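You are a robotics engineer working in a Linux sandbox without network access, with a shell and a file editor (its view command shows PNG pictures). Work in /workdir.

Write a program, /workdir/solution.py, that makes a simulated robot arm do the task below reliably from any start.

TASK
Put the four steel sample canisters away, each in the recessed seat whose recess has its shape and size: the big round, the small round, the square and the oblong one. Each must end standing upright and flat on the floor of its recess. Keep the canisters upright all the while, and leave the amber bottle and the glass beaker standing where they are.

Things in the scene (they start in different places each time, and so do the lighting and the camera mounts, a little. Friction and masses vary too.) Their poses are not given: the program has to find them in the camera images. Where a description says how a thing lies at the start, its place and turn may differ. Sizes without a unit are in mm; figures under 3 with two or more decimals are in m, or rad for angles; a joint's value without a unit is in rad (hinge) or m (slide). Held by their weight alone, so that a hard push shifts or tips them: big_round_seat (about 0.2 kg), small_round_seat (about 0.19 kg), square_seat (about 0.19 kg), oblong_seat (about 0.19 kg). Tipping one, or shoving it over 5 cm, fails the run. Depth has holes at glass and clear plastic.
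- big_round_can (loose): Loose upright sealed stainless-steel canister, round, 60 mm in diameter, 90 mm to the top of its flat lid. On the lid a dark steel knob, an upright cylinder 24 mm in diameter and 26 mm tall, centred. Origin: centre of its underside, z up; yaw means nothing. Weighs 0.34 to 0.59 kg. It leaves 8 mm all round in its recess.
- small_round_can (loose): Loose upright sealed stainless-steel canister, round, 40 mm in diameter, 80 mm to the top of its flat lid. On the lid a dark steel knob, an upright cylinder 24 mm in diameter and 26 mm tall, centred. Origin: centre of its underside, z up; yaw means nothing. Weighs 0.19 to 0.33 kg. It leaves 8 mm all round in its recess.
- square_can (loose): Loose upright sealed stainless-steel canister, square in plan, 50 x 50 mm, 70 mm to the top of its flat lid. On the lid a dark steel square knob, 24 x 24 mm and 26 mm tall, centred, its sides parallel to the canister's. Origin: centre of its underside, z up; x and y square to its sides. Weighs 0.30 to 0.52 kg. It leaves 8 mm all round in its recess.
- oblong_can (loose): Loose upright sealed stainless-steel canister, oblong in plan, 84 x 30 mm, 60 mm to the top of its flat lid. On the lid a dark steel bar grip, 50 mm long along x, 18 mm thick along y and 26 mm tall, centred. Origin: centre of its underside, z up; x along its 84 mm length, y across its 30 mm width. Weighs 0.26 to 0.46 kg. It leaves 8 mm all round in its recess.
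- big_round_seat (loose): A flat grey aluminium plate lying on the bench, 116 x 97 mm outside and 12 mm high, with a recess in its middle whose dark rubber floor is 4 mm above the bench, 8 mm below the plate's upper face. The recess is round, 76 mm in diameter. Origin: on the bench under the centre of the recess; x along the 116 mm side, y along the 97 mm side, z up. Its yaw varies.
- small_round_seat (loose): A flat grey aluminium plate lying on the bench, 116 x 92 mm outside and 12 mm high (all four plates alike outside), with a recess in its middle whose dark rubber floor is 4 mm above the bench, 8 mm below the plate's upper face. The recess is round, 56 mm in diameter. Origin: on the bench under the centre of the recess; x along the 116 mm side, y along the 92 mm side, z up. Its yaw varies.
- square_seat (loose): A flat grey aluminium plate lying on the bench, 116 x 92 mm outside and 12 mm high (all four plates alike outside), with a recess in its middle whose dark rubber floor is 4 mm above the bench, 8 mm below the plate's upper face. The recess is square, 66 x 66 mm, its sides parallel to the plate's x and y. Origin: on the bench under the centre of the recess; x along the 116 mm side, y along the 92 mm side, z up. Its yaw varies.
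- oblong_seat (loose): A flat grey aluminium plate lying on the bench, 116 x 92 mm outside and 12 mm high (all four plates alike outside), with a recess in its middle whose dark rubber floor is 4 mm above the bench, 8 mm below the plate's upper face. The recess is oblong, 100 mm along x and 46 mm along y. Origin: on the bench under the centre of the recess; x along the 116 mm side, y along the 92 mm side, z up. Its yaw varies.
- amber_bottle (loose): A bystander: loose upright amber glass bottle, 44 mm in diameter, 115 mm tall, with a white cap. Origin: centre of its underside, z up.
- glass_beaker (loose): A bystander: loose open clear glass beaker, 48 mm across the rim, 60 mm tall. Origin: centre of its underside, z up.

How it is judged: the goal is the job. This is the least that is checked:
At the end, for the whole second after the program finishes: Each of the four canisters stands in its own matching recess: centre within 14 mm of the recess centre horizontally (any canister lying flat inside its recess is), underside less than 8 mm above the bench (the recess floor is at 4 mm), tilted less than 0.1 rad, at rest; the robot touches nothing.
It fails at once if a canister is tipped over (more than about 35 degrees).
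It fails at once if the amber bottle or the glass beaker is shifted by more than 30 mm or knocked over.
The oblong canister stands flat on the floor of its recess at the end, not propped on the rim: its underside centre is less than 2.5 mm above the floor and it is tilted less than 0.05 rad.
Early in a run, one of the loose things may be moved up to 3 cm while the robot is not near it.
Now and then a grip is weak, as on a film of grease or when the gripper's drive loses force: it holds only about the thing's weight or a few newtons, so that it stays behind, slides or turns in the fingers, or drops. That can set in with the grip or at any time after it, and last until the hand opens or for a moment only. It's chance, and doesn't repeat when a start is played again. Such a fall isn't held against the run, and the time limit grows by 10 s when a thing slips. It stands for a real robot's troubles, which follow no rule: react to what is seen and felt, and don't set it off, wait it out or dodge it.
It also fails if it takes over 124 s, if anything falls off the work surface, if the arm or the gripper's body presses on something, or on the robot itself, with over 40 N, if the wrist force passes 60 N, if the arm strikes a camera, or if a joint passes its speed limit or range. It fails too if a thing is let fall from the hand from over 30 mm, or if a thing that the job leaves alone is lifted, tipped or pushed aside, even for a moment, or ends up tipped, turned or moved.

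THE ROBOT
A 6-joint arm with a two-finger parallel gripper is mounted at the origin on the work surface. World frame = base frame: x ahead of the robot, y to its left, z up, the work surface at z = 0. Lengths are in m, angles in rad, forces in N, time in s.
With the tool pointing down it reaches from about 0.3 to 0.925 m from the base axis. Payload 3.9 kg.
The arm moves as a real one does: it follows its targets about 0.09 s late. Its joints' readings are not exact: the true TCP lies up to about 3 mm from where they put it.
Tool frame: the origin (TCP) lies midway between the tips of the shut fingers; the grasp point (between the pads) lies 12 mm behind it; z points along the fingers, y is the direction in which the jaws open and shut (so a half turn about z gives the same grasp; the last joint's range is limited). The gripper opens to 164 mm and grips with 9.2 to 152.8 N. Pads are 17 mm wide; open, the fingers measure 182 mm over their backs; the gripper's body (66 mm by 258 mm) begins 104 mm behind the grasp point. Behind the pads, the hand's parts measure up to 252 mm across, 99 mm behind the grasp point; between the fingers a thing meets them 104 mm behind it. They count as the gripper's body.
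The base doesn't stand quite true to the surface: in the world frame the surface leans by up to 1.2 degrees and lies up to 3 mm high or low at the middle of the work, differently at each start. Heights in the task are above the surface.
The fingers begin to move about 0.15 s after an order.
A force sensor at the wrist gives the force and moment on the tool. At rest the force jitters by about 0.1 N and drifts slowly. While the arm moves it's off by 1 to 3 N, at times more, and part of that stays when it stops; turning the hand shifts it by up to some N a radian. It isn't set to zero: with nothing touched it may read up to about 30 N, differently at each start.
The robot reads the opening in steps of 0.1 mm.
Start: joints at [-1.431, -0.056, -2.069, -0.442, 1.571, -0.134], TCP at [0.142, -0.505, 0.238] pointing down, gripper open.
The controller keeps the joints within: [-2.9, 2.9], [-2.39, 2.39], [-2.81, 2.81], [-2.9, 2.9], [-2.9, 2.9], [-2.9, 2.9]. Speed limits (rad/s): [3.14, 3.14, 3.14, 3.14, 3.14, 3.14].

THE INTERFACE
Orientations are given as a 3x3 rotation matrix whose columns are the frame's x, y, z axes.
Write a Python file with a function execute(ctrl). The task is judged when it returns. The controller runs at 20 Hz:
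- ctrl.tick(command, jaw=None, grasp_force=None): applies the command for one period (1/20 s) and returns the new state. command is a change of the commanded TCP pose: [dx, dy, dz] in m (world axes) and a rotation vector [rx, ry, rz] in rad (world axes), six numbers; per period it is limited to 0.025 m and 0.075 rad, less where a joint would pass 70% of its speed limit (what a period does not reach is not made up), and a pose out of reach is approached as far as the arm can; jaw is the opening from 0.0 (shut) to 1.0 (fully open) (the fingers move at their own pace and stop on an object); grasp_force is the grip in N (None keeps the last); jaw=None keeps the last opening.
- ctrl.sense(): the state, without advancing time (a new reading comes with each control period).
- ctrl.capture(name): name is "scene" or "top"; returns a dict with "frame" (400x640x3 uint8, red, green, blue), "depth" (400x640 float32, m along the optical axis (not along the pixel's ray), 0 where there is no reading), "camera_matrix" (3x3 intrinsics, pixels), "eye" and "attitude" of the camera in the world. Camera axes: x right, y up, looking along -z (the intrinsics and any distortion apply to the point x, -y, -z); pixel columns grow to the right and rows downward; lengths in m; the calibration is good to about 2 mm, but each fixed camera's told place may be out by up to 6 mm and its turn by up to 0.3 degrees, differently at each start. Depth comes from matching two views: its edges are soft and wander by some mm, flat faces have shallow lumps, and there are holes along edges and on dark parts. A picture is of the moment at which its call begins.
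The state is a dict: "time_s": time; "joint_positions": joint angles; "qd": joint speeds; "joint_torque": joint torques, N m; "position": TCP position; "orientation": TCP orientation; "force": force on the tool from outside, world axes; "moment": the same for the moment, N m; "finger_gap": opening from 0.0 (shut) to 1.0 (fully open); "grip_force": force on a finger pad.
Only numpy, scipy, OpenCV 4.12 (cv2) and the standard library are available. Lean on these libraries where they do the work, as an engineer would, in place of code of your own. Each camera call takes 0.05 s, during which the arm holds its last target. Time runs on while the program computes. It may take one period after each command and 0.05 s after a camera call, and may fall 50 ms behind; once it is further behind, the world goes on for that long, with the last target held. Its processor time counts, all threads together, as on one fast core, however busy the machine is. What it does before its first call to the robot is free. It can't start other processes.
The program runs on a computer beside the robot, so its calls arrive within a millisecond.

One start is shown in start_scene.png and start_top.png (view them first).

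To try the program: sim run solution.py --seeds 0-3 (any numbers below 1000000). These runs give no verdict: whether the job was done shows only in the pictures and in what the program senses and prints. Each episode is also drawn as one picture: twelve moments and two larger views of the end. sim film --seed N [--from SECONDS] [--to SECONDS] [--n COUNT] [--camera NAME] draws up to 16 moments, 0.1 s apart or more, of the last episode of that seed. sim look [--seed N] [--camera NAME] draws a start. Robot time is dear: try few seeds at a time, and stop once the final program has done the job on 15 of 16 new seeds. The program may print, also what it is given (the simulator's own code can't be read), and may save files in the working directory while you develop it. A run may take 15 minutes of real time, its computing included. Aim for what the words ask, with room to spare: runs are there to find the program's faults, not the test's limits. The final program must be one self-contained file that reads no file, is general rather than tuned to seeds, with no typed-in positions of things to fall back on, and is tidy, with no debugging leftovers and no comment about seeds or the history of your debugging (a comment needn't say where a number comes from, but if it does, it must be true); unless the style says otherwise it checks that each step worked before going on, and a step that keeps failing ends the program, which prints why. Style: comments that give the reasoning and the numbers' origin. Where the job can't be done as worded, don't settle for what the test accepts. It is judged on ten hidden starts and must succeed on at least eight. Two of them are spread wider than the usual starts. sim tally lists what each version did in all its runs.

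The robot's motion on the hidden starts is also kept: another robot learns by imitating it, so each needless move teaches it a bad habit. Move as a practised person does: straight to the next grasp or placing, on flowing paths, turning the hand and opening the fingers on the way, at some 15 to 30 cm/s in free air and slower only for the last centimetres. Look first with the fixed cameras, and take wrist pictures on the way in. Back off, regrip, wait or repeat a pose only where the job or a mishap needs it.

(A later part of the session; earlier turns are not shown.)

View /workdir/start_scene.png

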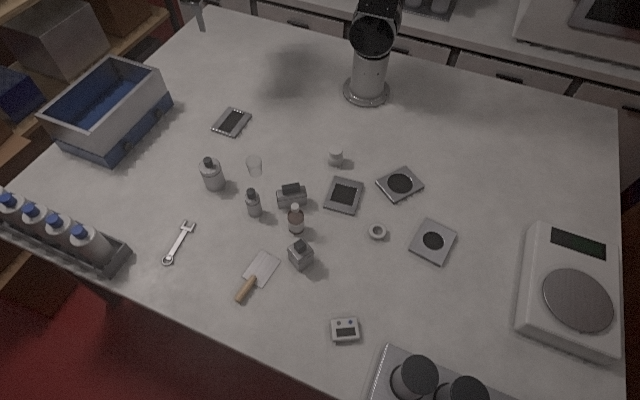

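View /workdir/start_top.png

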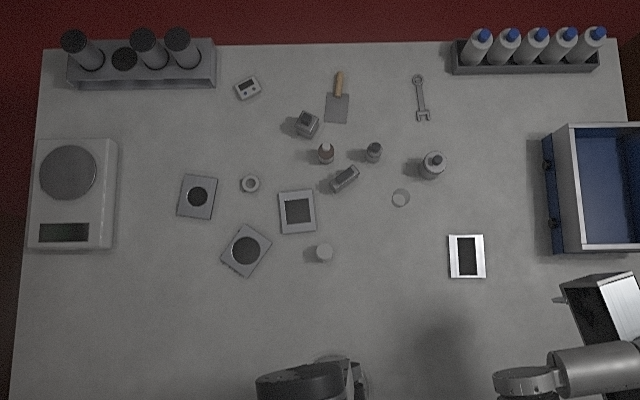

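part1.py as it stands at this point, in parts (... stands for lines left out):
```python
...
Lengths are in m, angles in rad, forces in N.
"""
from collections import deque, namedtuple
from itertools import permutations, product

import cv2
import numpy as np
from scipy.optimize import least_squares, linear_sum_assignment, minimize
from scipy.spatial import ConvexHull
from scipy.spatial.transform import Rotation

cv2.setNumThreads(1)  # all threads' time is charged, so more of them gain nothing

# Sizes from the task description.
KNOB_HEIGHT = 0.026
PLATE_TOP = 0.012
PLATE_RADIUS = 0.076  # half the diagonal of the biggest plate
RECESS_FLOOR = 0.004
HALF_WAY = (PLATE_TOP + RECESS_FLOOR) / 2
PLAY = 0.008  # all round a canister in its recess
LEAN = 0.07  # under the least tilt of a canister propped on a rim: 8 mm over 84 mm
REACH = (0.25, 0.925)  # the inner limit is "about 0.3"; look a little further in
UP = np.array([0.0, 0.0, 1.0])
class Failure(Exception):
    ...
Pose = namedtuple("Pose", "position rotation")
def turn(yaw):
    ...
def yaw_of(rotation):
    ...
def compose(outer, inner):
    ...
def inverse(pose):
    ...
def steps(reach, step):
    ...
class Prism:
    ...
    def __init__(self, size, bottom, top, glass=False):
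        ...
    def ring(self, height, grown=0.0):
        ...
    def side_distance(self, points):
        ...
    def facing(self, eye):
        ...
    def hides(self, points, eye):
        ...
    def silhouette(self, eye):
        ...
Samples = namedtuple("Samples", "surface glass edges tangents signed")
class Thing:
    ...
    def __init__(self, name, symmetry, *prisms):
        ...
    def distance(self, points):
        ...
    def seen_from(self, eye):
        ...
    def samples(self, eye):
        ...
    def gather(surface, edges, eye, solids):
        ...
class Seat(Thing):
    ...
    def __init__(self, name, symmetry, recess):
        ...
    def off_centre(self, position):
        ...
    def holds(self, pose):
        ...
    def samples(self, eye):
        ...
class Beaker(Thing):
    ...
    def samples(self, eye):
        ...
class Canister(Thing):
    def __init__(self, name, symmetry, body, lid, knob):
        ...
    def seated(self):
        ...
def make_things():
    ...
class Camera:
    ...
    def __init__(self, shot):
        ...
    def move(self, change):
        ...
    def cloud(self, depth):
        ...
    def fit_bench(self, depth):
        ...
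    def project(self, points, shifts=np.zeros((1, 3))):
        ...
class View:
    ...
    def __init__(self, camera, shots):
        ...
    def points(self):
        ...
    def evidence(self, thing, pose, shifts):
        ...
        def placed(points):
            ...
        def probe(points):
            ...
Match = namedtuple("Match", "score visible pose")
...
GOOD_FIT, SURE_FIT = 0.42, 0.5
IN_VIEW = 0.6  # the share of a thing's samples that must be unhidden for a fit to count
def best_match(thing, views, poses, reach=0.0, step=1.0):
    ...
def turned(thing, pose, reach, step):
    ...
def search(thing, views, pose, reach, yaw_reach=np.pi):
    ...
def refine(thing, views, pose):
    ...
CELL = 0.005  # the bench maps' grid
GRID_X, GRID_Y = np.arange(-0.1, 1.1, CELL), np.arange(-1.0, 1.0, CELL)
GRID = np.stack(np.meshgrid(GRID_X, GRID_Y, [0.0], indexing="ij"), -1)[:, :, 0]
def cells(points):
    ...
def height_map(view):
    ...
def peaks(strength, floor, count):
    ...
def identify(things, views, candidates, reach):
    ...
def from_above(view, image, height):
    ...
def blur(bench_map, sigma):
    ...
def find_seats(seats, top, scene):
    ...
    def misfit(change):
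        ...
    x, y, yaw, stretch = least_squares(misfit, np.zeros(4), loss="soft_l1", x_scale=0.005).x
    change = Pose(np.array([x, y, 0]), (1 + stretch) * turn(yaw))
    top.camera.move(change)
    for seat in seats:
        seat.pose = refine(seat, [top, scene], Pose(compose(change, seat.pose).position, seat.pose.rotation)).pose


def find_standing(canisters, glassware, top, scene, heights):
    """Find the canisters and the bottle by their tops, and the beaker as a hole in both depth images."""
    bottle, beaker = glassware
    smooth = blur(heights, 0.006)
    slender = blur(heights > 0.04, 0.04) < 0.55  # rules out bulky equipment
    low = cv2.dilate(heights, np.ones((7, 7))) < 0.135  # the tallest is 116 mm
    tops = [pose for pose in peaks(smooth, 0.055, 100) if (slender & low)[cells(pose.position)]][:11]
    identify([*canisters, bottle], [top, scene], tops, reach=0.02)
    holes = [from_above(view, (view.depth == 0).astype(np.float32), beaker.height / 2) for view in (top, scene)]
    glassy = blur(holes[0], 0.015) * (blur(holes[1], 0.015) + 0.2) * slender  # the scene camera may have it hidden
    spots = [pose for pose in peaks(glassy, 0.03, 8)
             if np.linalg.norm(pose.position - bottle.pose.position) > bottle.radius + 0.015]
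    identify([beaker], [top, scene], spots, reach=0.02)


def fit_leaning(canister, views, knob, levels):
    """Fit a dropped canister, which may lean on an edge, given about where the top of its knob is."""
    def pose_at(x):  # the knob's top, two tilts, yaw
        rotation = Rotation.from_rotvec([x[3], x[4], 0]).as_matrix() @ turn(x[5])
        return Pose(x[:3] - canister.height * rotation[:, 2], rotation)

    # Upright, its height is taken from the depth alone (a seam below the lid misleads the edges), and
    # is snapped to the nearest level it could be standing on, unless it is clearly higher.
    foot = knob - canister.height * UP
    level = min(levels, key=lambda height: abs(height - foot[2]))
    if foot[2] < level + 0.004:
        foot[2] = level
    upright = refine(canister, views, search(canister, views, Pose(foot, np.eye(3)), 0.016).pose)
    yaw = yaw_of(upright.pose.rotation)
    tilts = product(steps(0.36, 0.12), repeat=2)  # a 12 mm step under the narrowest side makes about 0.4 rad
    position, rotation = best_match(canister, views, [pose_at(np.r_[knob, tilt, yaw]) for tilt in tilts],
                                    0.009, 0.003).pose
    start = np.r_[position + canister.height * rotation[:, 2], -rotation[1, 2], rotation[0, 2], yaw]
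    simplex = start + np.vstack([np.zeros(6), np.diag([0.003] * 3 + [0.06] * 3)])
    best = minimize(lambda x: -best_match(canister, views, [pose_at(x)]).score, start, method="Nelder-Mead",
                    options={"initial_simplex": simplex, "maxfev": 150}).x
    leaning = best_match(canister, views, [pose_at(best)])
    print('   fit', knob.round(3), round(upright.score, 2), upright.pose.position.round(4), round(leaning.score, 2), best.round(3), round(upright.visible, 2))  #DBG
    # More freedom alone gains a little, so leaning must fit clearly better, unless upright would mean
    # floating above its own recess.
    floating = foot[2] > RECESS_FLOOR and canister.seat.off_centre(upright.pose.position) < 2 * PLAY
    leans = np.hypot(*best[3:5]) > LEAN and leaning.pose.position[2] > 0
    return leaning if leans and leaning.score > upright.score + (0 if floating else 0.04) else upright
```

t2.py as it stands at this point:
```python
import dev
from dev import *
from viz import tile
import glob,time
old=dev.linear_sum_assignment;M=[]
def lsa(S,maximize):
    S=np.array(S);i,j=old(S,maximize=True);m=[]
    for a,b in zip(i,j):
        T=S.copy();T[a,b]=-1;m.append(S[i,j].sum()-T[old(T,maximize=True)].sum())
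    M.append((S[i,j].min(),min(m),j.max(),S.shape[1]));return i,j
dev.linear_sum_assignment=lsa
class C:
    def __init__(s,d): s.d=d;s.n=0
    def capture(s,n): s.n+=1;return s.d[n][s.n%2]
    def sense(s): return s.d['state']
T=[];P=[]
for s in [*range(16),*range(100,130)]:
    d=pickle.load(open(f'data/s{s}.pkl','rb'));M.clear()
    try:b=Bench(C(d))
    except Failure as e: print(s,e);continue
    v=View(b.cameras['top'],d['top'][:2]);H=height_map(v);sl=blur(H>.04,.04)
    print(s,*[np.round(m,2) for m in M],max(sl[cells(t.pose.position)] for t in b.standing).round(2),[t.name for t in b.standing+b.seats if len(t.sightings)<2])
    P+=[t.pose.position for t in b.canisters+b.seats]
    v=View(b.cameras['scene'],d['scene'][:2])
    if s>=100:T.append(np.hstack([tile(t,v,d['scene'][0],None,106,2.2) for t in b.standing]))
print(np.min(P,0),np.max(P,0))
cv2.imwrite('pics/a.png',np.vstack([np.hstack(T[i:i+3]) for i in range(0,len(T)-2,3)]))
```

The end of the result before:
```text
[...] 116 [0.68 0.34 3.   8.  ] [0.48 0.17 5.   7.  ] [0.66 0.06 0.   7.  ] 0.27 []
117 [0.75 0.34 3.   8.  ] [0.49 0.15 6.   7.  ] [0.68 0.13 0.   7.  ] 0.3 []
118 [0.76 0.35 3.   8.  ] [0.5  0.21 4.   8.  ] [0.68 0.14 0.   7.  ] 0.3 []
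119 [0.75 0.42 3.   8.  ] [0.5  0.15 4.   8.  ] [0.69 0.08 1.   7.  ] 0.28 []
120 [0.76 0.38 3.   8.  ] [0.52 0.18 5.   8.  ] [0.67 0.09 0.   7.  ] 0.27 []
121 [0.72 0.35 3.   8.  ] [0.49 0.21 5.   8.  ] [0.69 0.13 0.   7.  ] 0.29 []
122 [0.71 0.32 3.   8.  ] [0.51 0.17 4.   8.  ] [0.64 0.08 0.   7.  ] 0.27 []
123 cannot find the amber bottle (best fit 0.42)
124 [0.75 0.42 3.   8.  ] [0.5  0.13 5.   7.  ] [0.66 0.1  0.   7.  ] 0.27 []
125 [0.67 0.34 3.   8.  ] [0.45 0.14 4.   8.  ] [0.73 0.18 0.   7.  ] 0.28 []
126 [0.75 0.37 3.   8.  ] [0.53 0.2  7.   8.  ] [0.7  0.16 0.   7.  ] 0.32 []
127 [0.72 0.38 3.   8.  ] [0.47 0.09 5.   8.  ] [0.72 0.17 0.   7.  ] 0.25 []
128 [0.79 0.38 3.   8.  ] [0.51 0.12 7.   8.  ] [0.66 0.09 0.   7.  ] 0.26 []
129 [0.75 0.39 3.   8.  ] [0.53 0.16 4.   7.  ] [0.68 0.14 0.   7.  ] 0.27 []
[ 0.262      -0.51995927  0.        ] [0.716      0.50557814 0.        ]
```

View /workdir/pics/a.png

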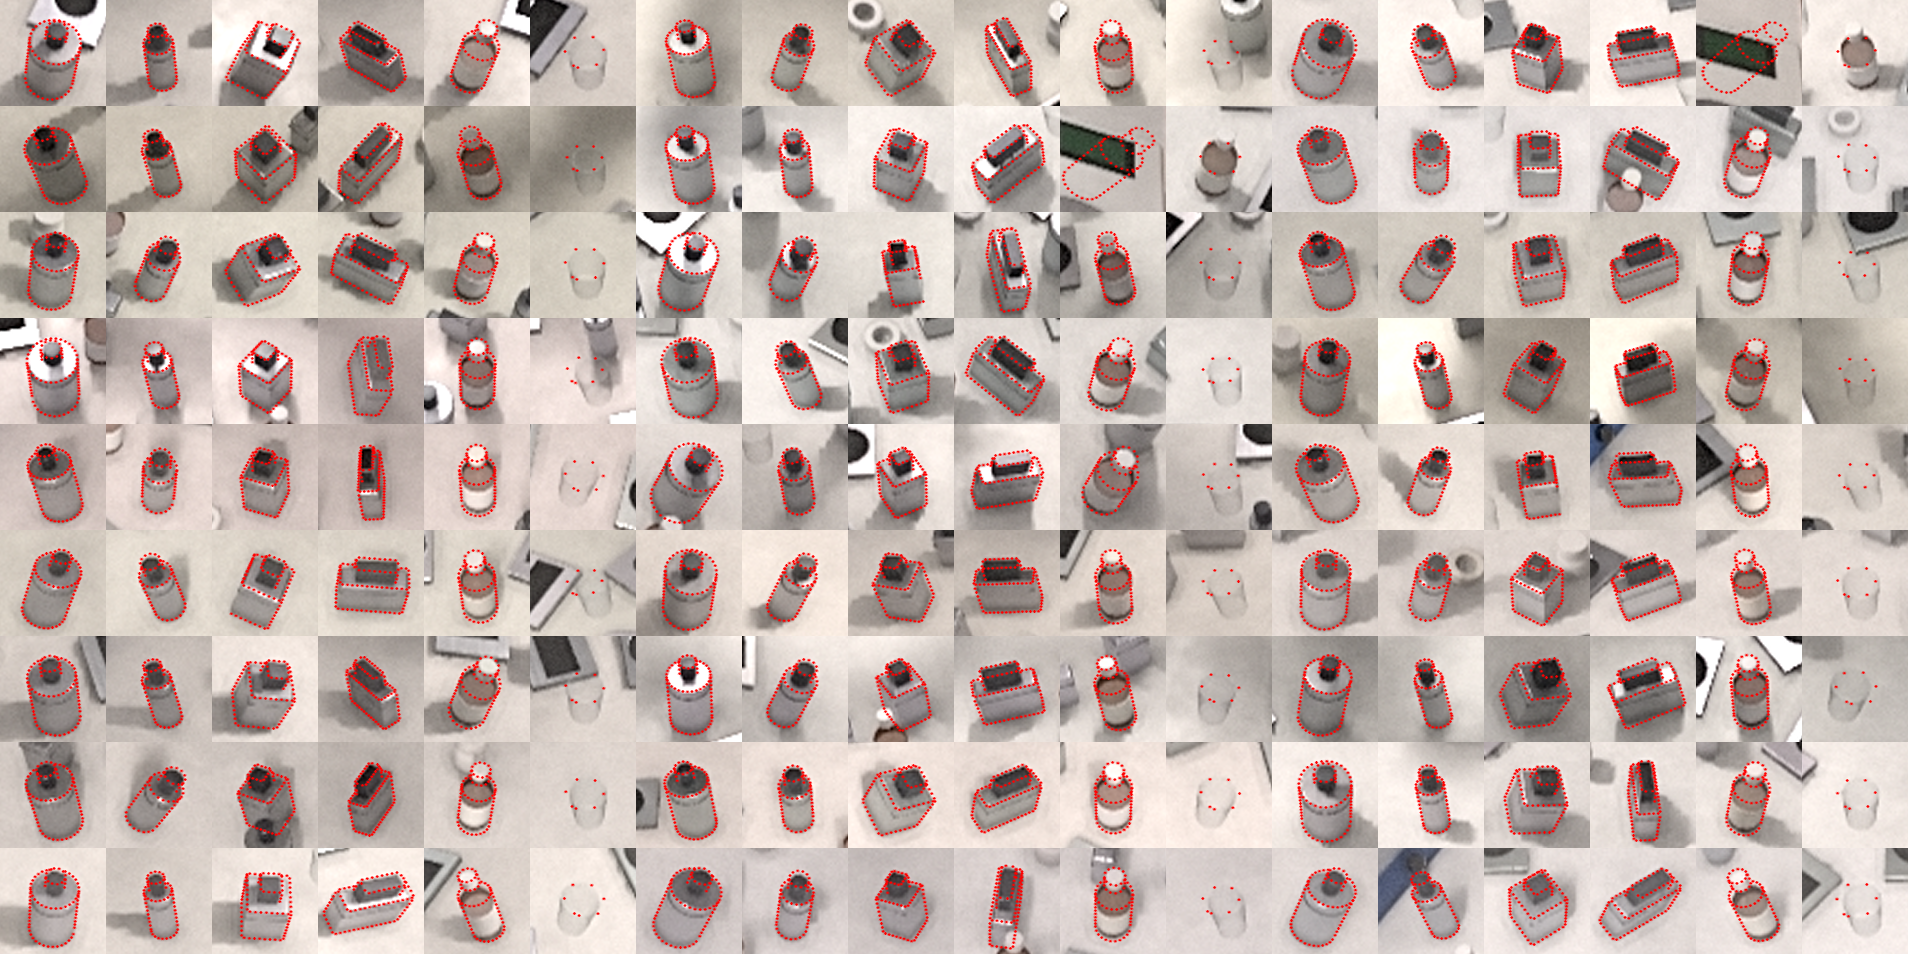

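```bash
cd /workdir; python3 - <<'E'
s=open('part1.py').read()
a=s.index('def find_standing');b=s.index('def fit_leaning')
s=s[:a]+'''def find_standing(canisters, glassware, top, scene, heights):
    """Find the glassware where both depth images have holes, and the canisters at peaks of the height."""
    # Anything high and over 85 mm wide both ways is equipment (whose dark displays also leave holes).
    high = binary_fill_holes(cv2.dilate(heights, None) > 0.03).astype(np.uint8)
    slender = cv2.dilate(cv2.morphologyEx(high, cv2.MORPH_OPEN, np.ones((19, 19))), np.ones((5, 5))) == 0

    holes = [blur(from_above(view, (view.depth == 0).astype(np.float32), 0.045), 0.015) for view in (top, scene)]
    glassy = holes[0] * (holes[1] + 0.2) * slender  # the scene camera may have it hidden
    low = cv2.dilate(heights, np.ones((7, 7))) < 0.135  # the tallest loose thing is 116 mm
    identify(glassware, [top, scene], peaks(glassy * low, 0.08, 4), reach=0.024)

    for thing in glassware:
        slender &= thing.distance(GRID) > 0.01
    tops = [pose for pose in peaks(blur(heights, 0.006), 0.055, 100) if (slender & low)[cells(pose.position)]]
    identify(canisters, [top, scene], tops[:10], reach=0.02)


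'''+s[b:]
s=s.replace("from scipy.optimize","from scipy.ndimage import binary_fill_holes\nfrom scipy.optimize")
open('part1.py','w').write(s)
s=open('t2.py').read()
s=s.replace("class C:","op=dev.peaks\ndef pk(a,f,n):\n    r=op(a,f,n)\n    if n==4: M.append([a[cells(p.position)] for p in r])\n    return r\ndev.peaks=pk\nclass C:").replace("max(sl[cells(t.pose.position)] for t in b.standing).round(2)","[round(float(cv2.dilate(blur(H,.006),np.ones((5,5)))[cells(t.pose.position)]),3) for t in b.canisters[1::2]]")
open('t2.py','w').write(s)
E
. ./mk.sh; mk x; OPENBLAS_NUM_THREADS=1 python3 t2.py
```

View /workdir/pics/a.png

```text
0 [0.73 0.42 3.   7.  ] [0.49 0.47 0.13 0.11] [0.54 0.06 1.   4.  ] [0.49 0.23 3.   5.  ] [0.091, 0.081] []
1 [0.69 0.36 3.   7.  ] [0.54 0.44 0.15 0.13] [0.63 0.1  1.   4.  ] [0.52 0.27 3.   5.  ] [0.097, 0.079] []
2 [0.77 0.37 3.   8.  ] [0.5  0.37 0.13 0.12] [0.44 0.05 1.   4.  ] [0.52 0.03 3.   6.  ] [0.097, 0.074] []
3 [0.75 0.37 3.   8.  ] [0.51 0.46 0.12 0.12] [0.56 0.03 1.   4.  ] [0.54 0.26 3.   5.  ] [0.092, 0.076] []
4 [0.78 0.38 3.   7.  ] [0.5  0.49 0.15 0.12] [0.43 0.   1.   4.  ] [0.54 0.24 3.   5.  ] [0.088, 0.079] []
5 [0.77 0.41 3.   8.  ] [0.5  0.47 0.14 0.11] [0.46 0.07 1.   4.  ] [0.53 0.29 3.   5.  ] [0.097, 0.083] []
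6 [0.69 0.35 3.   8.  ] [0.49 0.44 0.15 0.15] [0.57 0.07 1.   4.  ] [0.5  0.26 3.   5.  ] [0.09, 0.082] []
7 [0.75 0.37 3.   8.  ] [0.48 0.46 0.13 0.12] [0.57 0.01 1.   4.  ] [0.52 0.21 3.   5.  ] [0.093, 0.075] []
8 [0.77 0.35 3.   8.  ] [0.47 0.46 0.22] [0.47 0.01 2.   3.  ] [0.48 0.18 3.   5.  ] [0.098, 0.082] ['amber bottle']
9 [0.75 0.34 3.   7.  ] [0.48 0.45 0.12 0.11] [0.56 0.09 1.   4.  ] [0.5  0.21 3.   5.  ] [0.093, 0.076] []
10 [0.71 0.38 3.   8.  ] [0.48 0.47 0.23 0.16] [0.55 0.04 1.   4.  ] [0.48 0.24 3.   5.  ] [0.095, 0.079] []
11 [0.76 0.35 3.   8.  ] [0.55 0.45 0.14 0.12] [0.58 0.17 1.   4.  ] [0.51 0.25 3.   5.  ] [0.093, 0.08] []
12 [0.75 0.35 3.   8.  ] [0.51 0.47 0.13 0.13] [0.57 0.01 1.   4.  ] [0.51 0.32 3.   5.  ] [0.1, 0.08] []
13 [0.7  0.33 3.   8.  ] [0.51 0.45 0.14 0.12] [0.56 0.07 1.   4.  ] [0.51 0.2  3.   5.  ] [0.097, 0.082] []
14 [0.76 0.37 3.   8.  ] [0.48 0.48 0.12 0.12] [0.57 0.05 1.   4.  ] [0.49 0.24 3.   5.  ] [0.097, 0.078] []
15 [0.67 0.35 3.   8.  ] [0.52 0.47 0.14 0.1 ] [0.56 0.09 1.   4.  ] [0.48 0.23 3.   5.  ] [0.097, 0.077] []
100 [0.65 0.35 3.   8.  ] [0.5  0.47 0.13 0.12] [0.45 0.01 1.   4.  ] [0.5  0.28 3.   5.  ] [0.095, 0.076] []
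101 [0.66 0.32 3.   8.  ] [0.5  0.47 0.12 0.1 ] [0.57 0.12 1.   4.  ] [0.49 0.25 3.   5.  ] [0.091, 0.081] []
102 [0.67 0.35 3.   8.  ] [0.5  0.49 0.16 0.16] [0.58 0.09 1.   4.  ] [0.51 0.26 3.   5.  ] [0.098, 0.082] []
103 [0.73 0.37 3.   8.  ] [0.49 0.35 0.13 0.09] [0.54 0.04 1.   4.  ] [0.54 0.26 3.   5.  ] [0.093, 0.078] []
104 [0.78 0.39 3.   8.  ] [0.5  0.46 0.13 0.1 ] [0.45 0.01 2.   4.  ] [0.48 0.17 3.   5.  ] [0.1, 0.078] ['amber bottle']
105 [0.73 0.4  3.   7.  ] [0.48 0.43 0.13 0.12] [0.58 0.04 1.   4.  ] [0.52 0.26 3.   5.  ] [0.094, 0.08] []
106 [0.73 0.35 3.   8.  ] [0.46 0.46 0.13 0.12] [0.59 0.01 1.   4.  ] [0.47 0.25 3.   5.  ] [0.096, 0.081] []
107 [0.75 0.41 3.   8.  ] [0.5  0.48 0.15 0.15] [0.58 0.05 1.   4.  ] [0.51 0.26 3.   5.  ] [0.094, 0.082] []
108 [0.8  0.39 3.   8.  ] [0.48 0.46 0.09 0.09] [0.64 0.08 1.   4.  ] [0.52 0.23 3.   5.  ] [0.095, 0.078] []
109 [0.74 0.34 3.   8.  ] [0.52 0.48 0.23 0.1 ] [0.64 0.13 1.   4.  ] [0.51 0.28 3.   5.  ] [0.098, 0.08] []
110 [0.76 0.39 3.   8.  ] [0.5  0.36 0.18 0.13] [0.43 0.02 1.   4.  ] [0.48 0.21 3.   5.  ] [0.096, 0.08] []
111 [0.76 0.36 3.   8.  ] [0.48 0.32 0.19 0.13] [0.62 0.11 1.   4.  ] [0.51 0.29 3.   5.  ] [0.097, 0.083] []
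112 [0.78 0.34 3.   8.  ] [0.47 0.46 0.13] [0.6 0.1 1.  3. ] [0.53 0.27 3.   5.  ] [0.091, 0.076] []
113 [0.71 0.38 3.   8.  ] [0.51 0.48 0.13 0.12] [0.54 0.07 1.   4.  ] [0.52 0.3  3.   5.  ] [0.092, 0.08] []
114 [0.74 0.37 3.   8.  ] [0.5  0.46 0.1 ] [0.56 0.12 1.   3.  ] [0.51 0.27 3.   5.  ] [0.094, 0.08] []
115 [0.72 0.34 3.   8.  ] [0.51 0.47 0.11 0.1 ] [0.58 0.02 1.   4.  ] [0.52 0.26 3.   5.  ] [0.097, 0.079] []
116 [0.68 0.34 3.   8.  ] [0.56 0.46 0.1  0.1 ] [0.58 0.11 1.   4.  ] [0.48 0.24 3.   5.  ] [0.096, 0.081] []
117 [0.75 0.34 3.   8.  ] [0.49 0.46 0.16 0.14] [0.56 0.01 1.   4.  ] [0.49 0.19 3.   5.  ] [0.092, 0.082] []
118 [0.76 0.35 3.   8.  ] [0.49 0.45 0.14 0.11] [0.47 0.01 1.   4.  ] [0.5  0.31 3.   5.  ] [0.089, 0.082] []
119 [0.75 0.42 3.   8.  ] [0.5  0.37 0.15 0.15] [0.61 0.09 1.   4.  ] [0.5  0.25 3.   5.  ] [0.1, 0.078] []
120 [0.76 0.38 3.   8.  ] [0.49 0.48 0.14 0.13] [0.62 0.07 1.   4.  ] [0.52 0.25 3.   5.  ] [0.094, 0.079] []
121 [0.72 0.35 3.   8.  ] [0.46 0.42 0.12 0.12] [0.62 0.04 1.   4.  ] [0.49 0.22 3.   5.  ] [0.096, 0.078] []
122 [0.71 0.32 3.   8.  ] [0.49 0.45 0.19 0.14] [0.43 0.02 1.   4.  ] [0.51 0.3  3.   5.  ] [0.092, 0.082] []
123 [0.78 0.36 3.   8.  ] [0.56 0.51 0.16 0.15] [0.6  0.07 1.   4.  ] [0.53 0.31 3.   5.  ] [0.096, 0.077] []
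124 [0.75 0.42 3.   8.  ] [0.47 0.43 0.16 0.13] [0.45 0.03 1.   4.  ] [0.5  0.24 3.   5.  ] [0.096, 0.082] []
125 [0.67 0.34 3.   8.  ] [0.55 0.48 0.14 0.13] [0.52 0.06 1.   4.  ] [0.45 0.18 3.   5.  ] [0.098, 0.081] []
126 [0.75 0.37 3.   8.  ] [0.51 0.49 0.14 0.12] [0.6  0.03 1.   4.  ] [0.53 0.28 3.   5.  ] [0.097, 0.08] []
127 [0.72 0.38 3.   8.  ] [0.57 0.49 0.13 0.11] [0.52 0.03 1.   4.  ] [0.47 0.22 3.   5.  ] [0.094, 0.074] []
128 [0.79 0.38 3.   8.  ] [0.56 0.41 0.27 0.13] [0.55 0.02 1.   4.  ] [0.51 0.25 3.   5.  ] [0.096, 0.079] []
129 [0.75 0.39 3.   8.  ] [0.5  0.43 0.16 0.13] [0.62 0.13 1.   4.  ] [0.53 0.3  3.   5.  ] [0.097, 0.08] []
[ 0.262      -0.51995927  0.        ] [0.716      0.50557814 0.        ]
```

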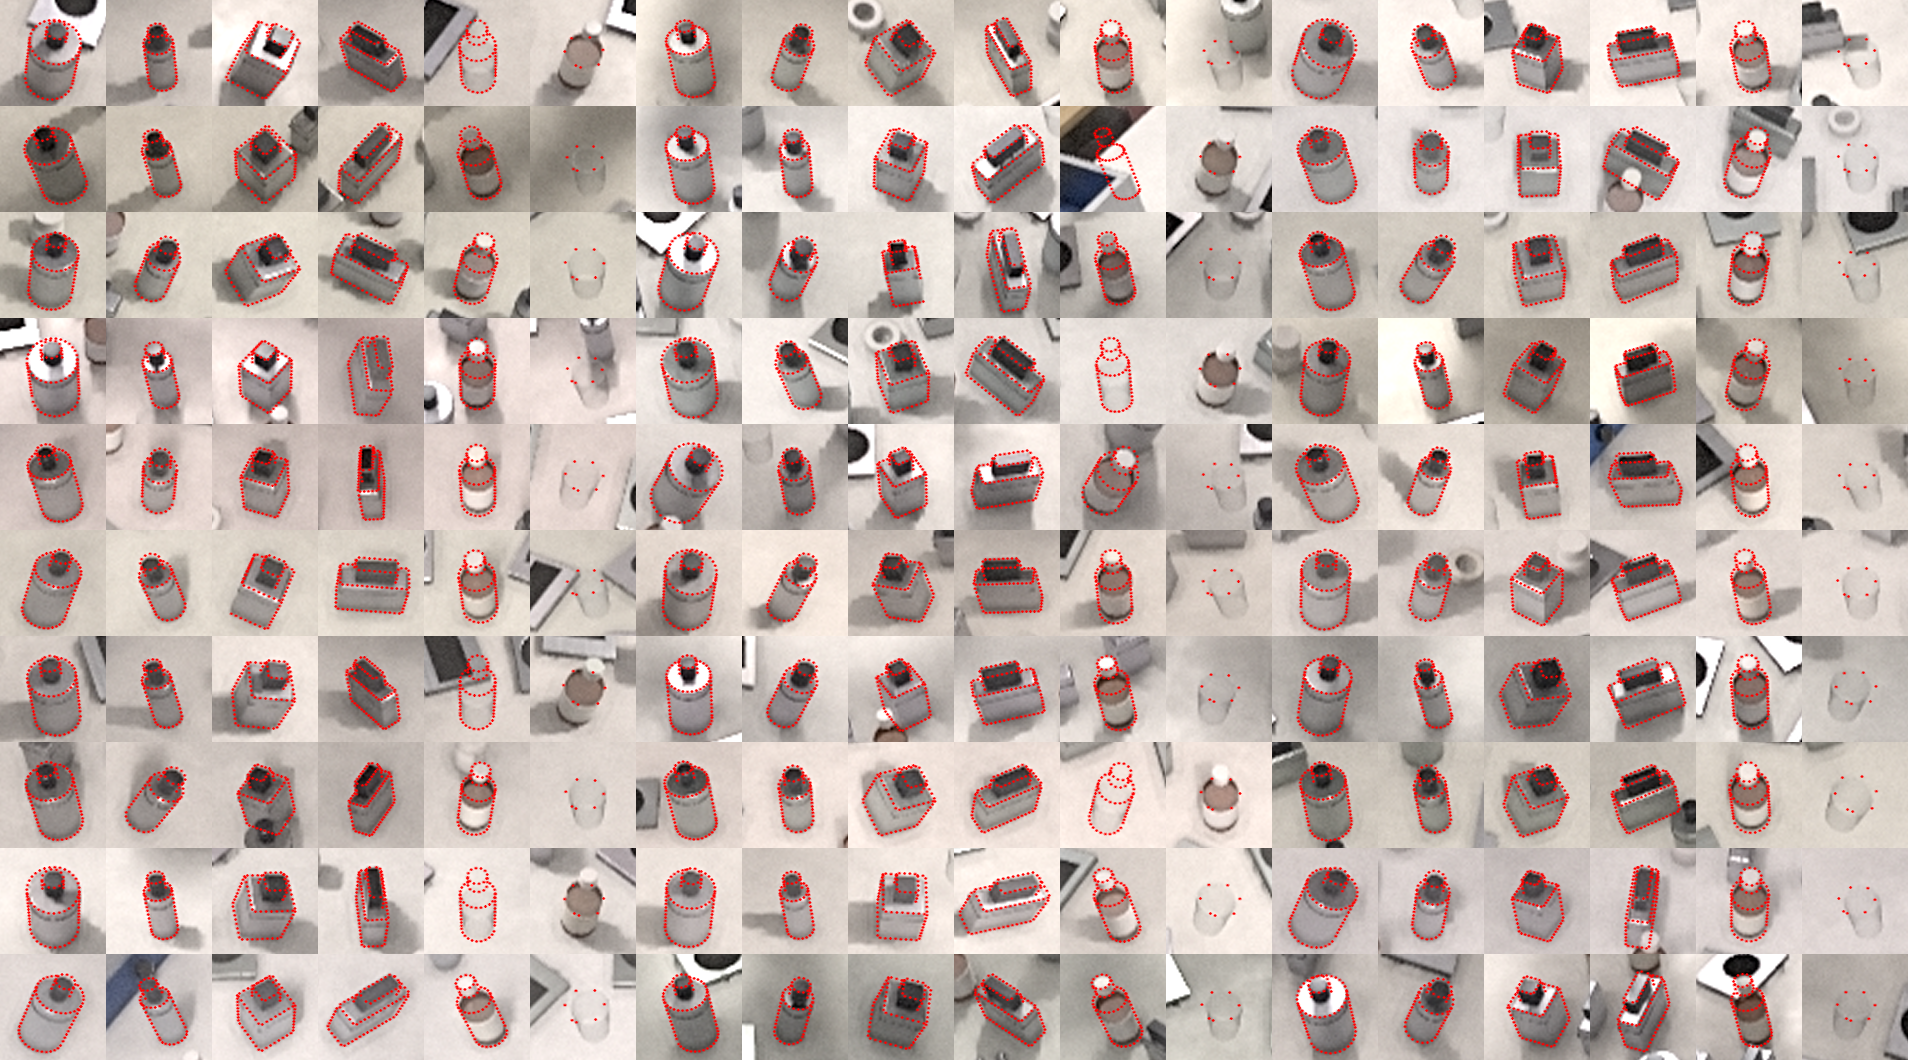

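```bash
cd /workdir; python3 - <<'E'
s=open('part1.py').read()
a=s.index('    holes = [blur(from_above');b=s.index('    for thing in glassware:\n        slender')
s=s[:a]+'''    slender &= cv2.dilate(heights, np.ones((7, 7))) < 0.135  # the tallest loose thing is 116 mm

    # Seen from the side glass is one solid hole; opening the mask removes the thin holes along edges.
    masks = [(view.depth == 0).astype(np.float32) for view in (top, scene)]
    masks[1] = cv2.morphologyEx(masks[1], cv2.MORPH_OPEN, np.ones((5, 5)))
    holes = [blur(from_above(view, mask, 0.045), 0.015) for view, mask in zip((top, scene), masks)]
    spots = peaks(holes[0] * (holes[1] + 0.2) * slender, 0.05, 2)  # 0.2: the scene camera may have it hidden

    # The bottle is the one with a solid cap above it.
    bottle, beaker = glassware
    points = np.vstack([top.points(), scene.points()])
    caps = points[np.abs(points[:, 2] - bottle.height) < 0.015, :2]

    def cap_size(spot):
        centre = search(bottle, [top, scene], spot, 0.024).pose.position[:2]
        return np.sum(np.linalg.norm(caps - centre, axis=1) < 0.015)

    spots.sort(key=cap_size)
    LOG['cap'].append([cap_size(s) for s in spots])  #DBG
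    identify([beaker], [top, scene], spots[:1], reach=0.016)
    identify([bottle], [top, scene], spots[1:], reach=0.024)

'''+s[b:]
s=s.replace("(slender & low)[","slender[").replace("== 0\n\n    slender &=","== 0\n    slender &=")
open('part1.py','w').write(s)
s=open('t2.py').read()
s=s.replace("if n==4: M.append([a[cells(p.position)] for p in r])","if n==2: M.append([a[cells(p.position)] for p in op(a,0,3)])").replace("*[np.round(m,2) for m in M]","np.round(M[1],2),LOG['cap'][-1],round(M[2][0],2),round(M[3][0],2),np.round(M[4],2)").replace("    M.append((S[i","    if len(S)==4 and min(m)<.1: print(S.round(2))\n    M.append((S[i")
open('t2.py','w').write(s)
E
. ./mk.sh; mk x; OPENBLAS_NUM_THREADS=1 python3 t2.py | sed 's/\[0.[0-9]*, 0.[0-9]*\]//'
```

View /workdir/pics/a.png

```text
0 [0.49 0.46 0.06] [0, 61] 0.69 0.54 [0.49 0.23 3.   5.  ]  []
1 [0.54 0.43 0.07] [0, 50] 0.67 0.63 [0.52 0.27 3.   5.  ]  []
[[0.55 0.29 0.34 0.27 0.21 0.27]
 [0.45 0.58 0.47 0.35 0.24 0.33]
 [0.43 0.38 0.52 0.38 0.25 0.35]
 [0.35 0.36 0.34 0.55 0.23 0.52]]
2 [0.49 0.36 0.07] [0, 34] 0.68 0.56 [0.52 0.03 3.   6.  ]  []
3 [0.5  0.46 0.06] [0, 48] 0.64 0.56 [0.54 0.26 3.   5.  ]  []
4 [0.49 0.48 0.06] [0, 45] 0.69 0.56 [0.54 0.24 3.   5.  ]  []
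5 [0.49 0.46 0.07] [0, 52] 0.65 0.53 [0.53 0.29 3.   5.  ]  []
6 [0.49 0.43 0.07] [0, 42] 0.7 0.57 [0.5  0.26 3.   5.  ]  []
7 [0.48 0.45 0.07] [0, 59] 0.67 0.57 [0.52 0.21 3.   5.  ]  []
8 [0.47 0.45 0.07] [0, 46] 0.69 0.54 [0.48 0.18 3.   5.  ]  []
9 [0.48 0.45 0.08] [0, 46] 0.69 0.56 [0.5  0.21 3.   5.  ]  []
10 [0.47 0.46 0.12] [0, 55] 0.66 0.54 [0.48 0.24 3.   5.  ]  []
11 [0.55 0.44 0.07] [0, 44] 0.69 0.58 [0.51 0.25 3.   5.  ]  []
12 [0.51 0.46 0.07] [0, 46] 0.66 0.57 [0.51 0.32 3.   5.  ]  []
13 [0.5  0.43 0.07] [0, 47] 0.71 0.56 [0.51 0.2  3.   5.  ]  []
14 [0.48 0.46 0.06] [0, 49] 0.67 0.57 [0.49 0.24 3.   5.  ]  []
15 [0.52 0.45 0.06] [0, 60] 0.69 0.56 [0.48 0.23 3.   5.  ]  []
100 [0.48 0.47 0.06] [0, 56] 0.67 0.58 [0.5  0.28 3.   5.  ]  []
101 [0.5  0.46 0.06] [0, 57] 0.68 0.57 [0.49 0.25 3.   5.  ]  []
102 [0.5  0.48 0.07] [0, 45] 0.72 0.58 [0.51 0.26 3.   5.  ]  []
103 [0.48 0.35 0.08] [0, 51] 0.69 0.54 [0.54 0.26 3.   5.  ]  []
104 [0.49 0.45 0.07] [0, 53] 0.68 0.59 [0.48 0.17 3.   5.  ]  []
105 [0.47 0.43 0.08] [0, 60] 0.68 0.58 [0.52 0.26 3.   5.  ]  []
106 [0.45 0.45 0.07] [0, 43] 0.65 0.59 [0.47 0.25 3.   5.  ]  []
107 [0.49 0.47 0.07] [0, 36] 0.64 0.58 [0.51 0.26 3.   5.  ]  []
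108 [0.48 0.44 0.08] [0, 55] 0.72 0.64 [0.52 0.23 3.   5.  ]  []
109 [0.52 0.47 0.07] [0, 55] 0.68 0.64 [0.51 0.28 3.   5.  ]  []
110 [0.48 0.36 0.08] [0, 66] 0.66 0.57 [0.48 0.21 3.   5.  ]  []
111 [0.46 0.32 0.08] [0, 52] 0.69 0.62 [0.51 0.29 3.   5.  ]  []
112 [0.46 0.46 0.07] [0, 55] 0.66 0.6 [0.53 0.27 3.   5.  ]  []
113 [0.5  0.48 0.06] [0, 68] 0.67 0.54 [0.52 0.3  3.   5.  ]  []
114 [0.5  0.45 0.07] [0, 48] 0.7 0.56 [0.51 0.27 3.   5.  ]  []
115 [0.5  0.45 0.06] [0, 58] 0.71 0.58 [0.52 0.26 3.   5.  ]  []
116 [0.56 0.44 0.06] [0, 49] 0.67 0.58 [0.48 0.24 3.   5.  ]  []
117 [0.48 0.46 0.07] [0, 51] 0.68 0.56 [0.49 0.19 3.   5.  ]  []
118 [0.48 0.45 0.11] [0, 66] 0.68 0.59 [0.5  0.31 3.   5.  ]  []
119 [0.49 0.37 0.07] [0, 53] 0.69 0.61 [0.5  0.25 3.   5.  ]  []
120 [0.49 0.47 0.07] [0, 57] 0.67 0.62 [0.52 0.25 3.   5.  ]  []
121 [0.46 0.42 0.06] [0, 48] 0.68 0.63 [0.49 0.22 3.   5.  ]  []
122 [0.47 0.45 0.07] [0, 49] 0.64 0.6 [0.51 0.3  3.   5.  ]  []
123 [0.55 0.48 0.09] [0, 39] 0.67 0.6 [0.53 0.31 3.   5.  ]  []
124 [0.45 0.42 0.07] [0, 46] 0.66 0.58 [0.5  0.24 3.   5.  ]  []
125 [0.53 0.48 0.07] [0, 43] 0.7 0.52 [0.45 0.18 3.   5.  ]  []
126 [0.51 0.47 0.07] [0, 47] 0.69 0.6 [0.53 0.28 3.   5.  ]  []
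127 [0.56 0.48 0.06] [0, 49] 0.72 0.52 [0.47 0.22 3.   5.  ]  []
128 [0.55 0.41 0.07] [0, 41] 0.66 0.55 [0.51 0.25 3.   5.  ]  []
129 [0.49 0.43 0.06] [0, 38] 0.67 0.62 [0.53 0.3  3.   5.  ]  []
[ 0.262      -0.51995927  0.        ] [0.716      0.50557814 0.        ]
```

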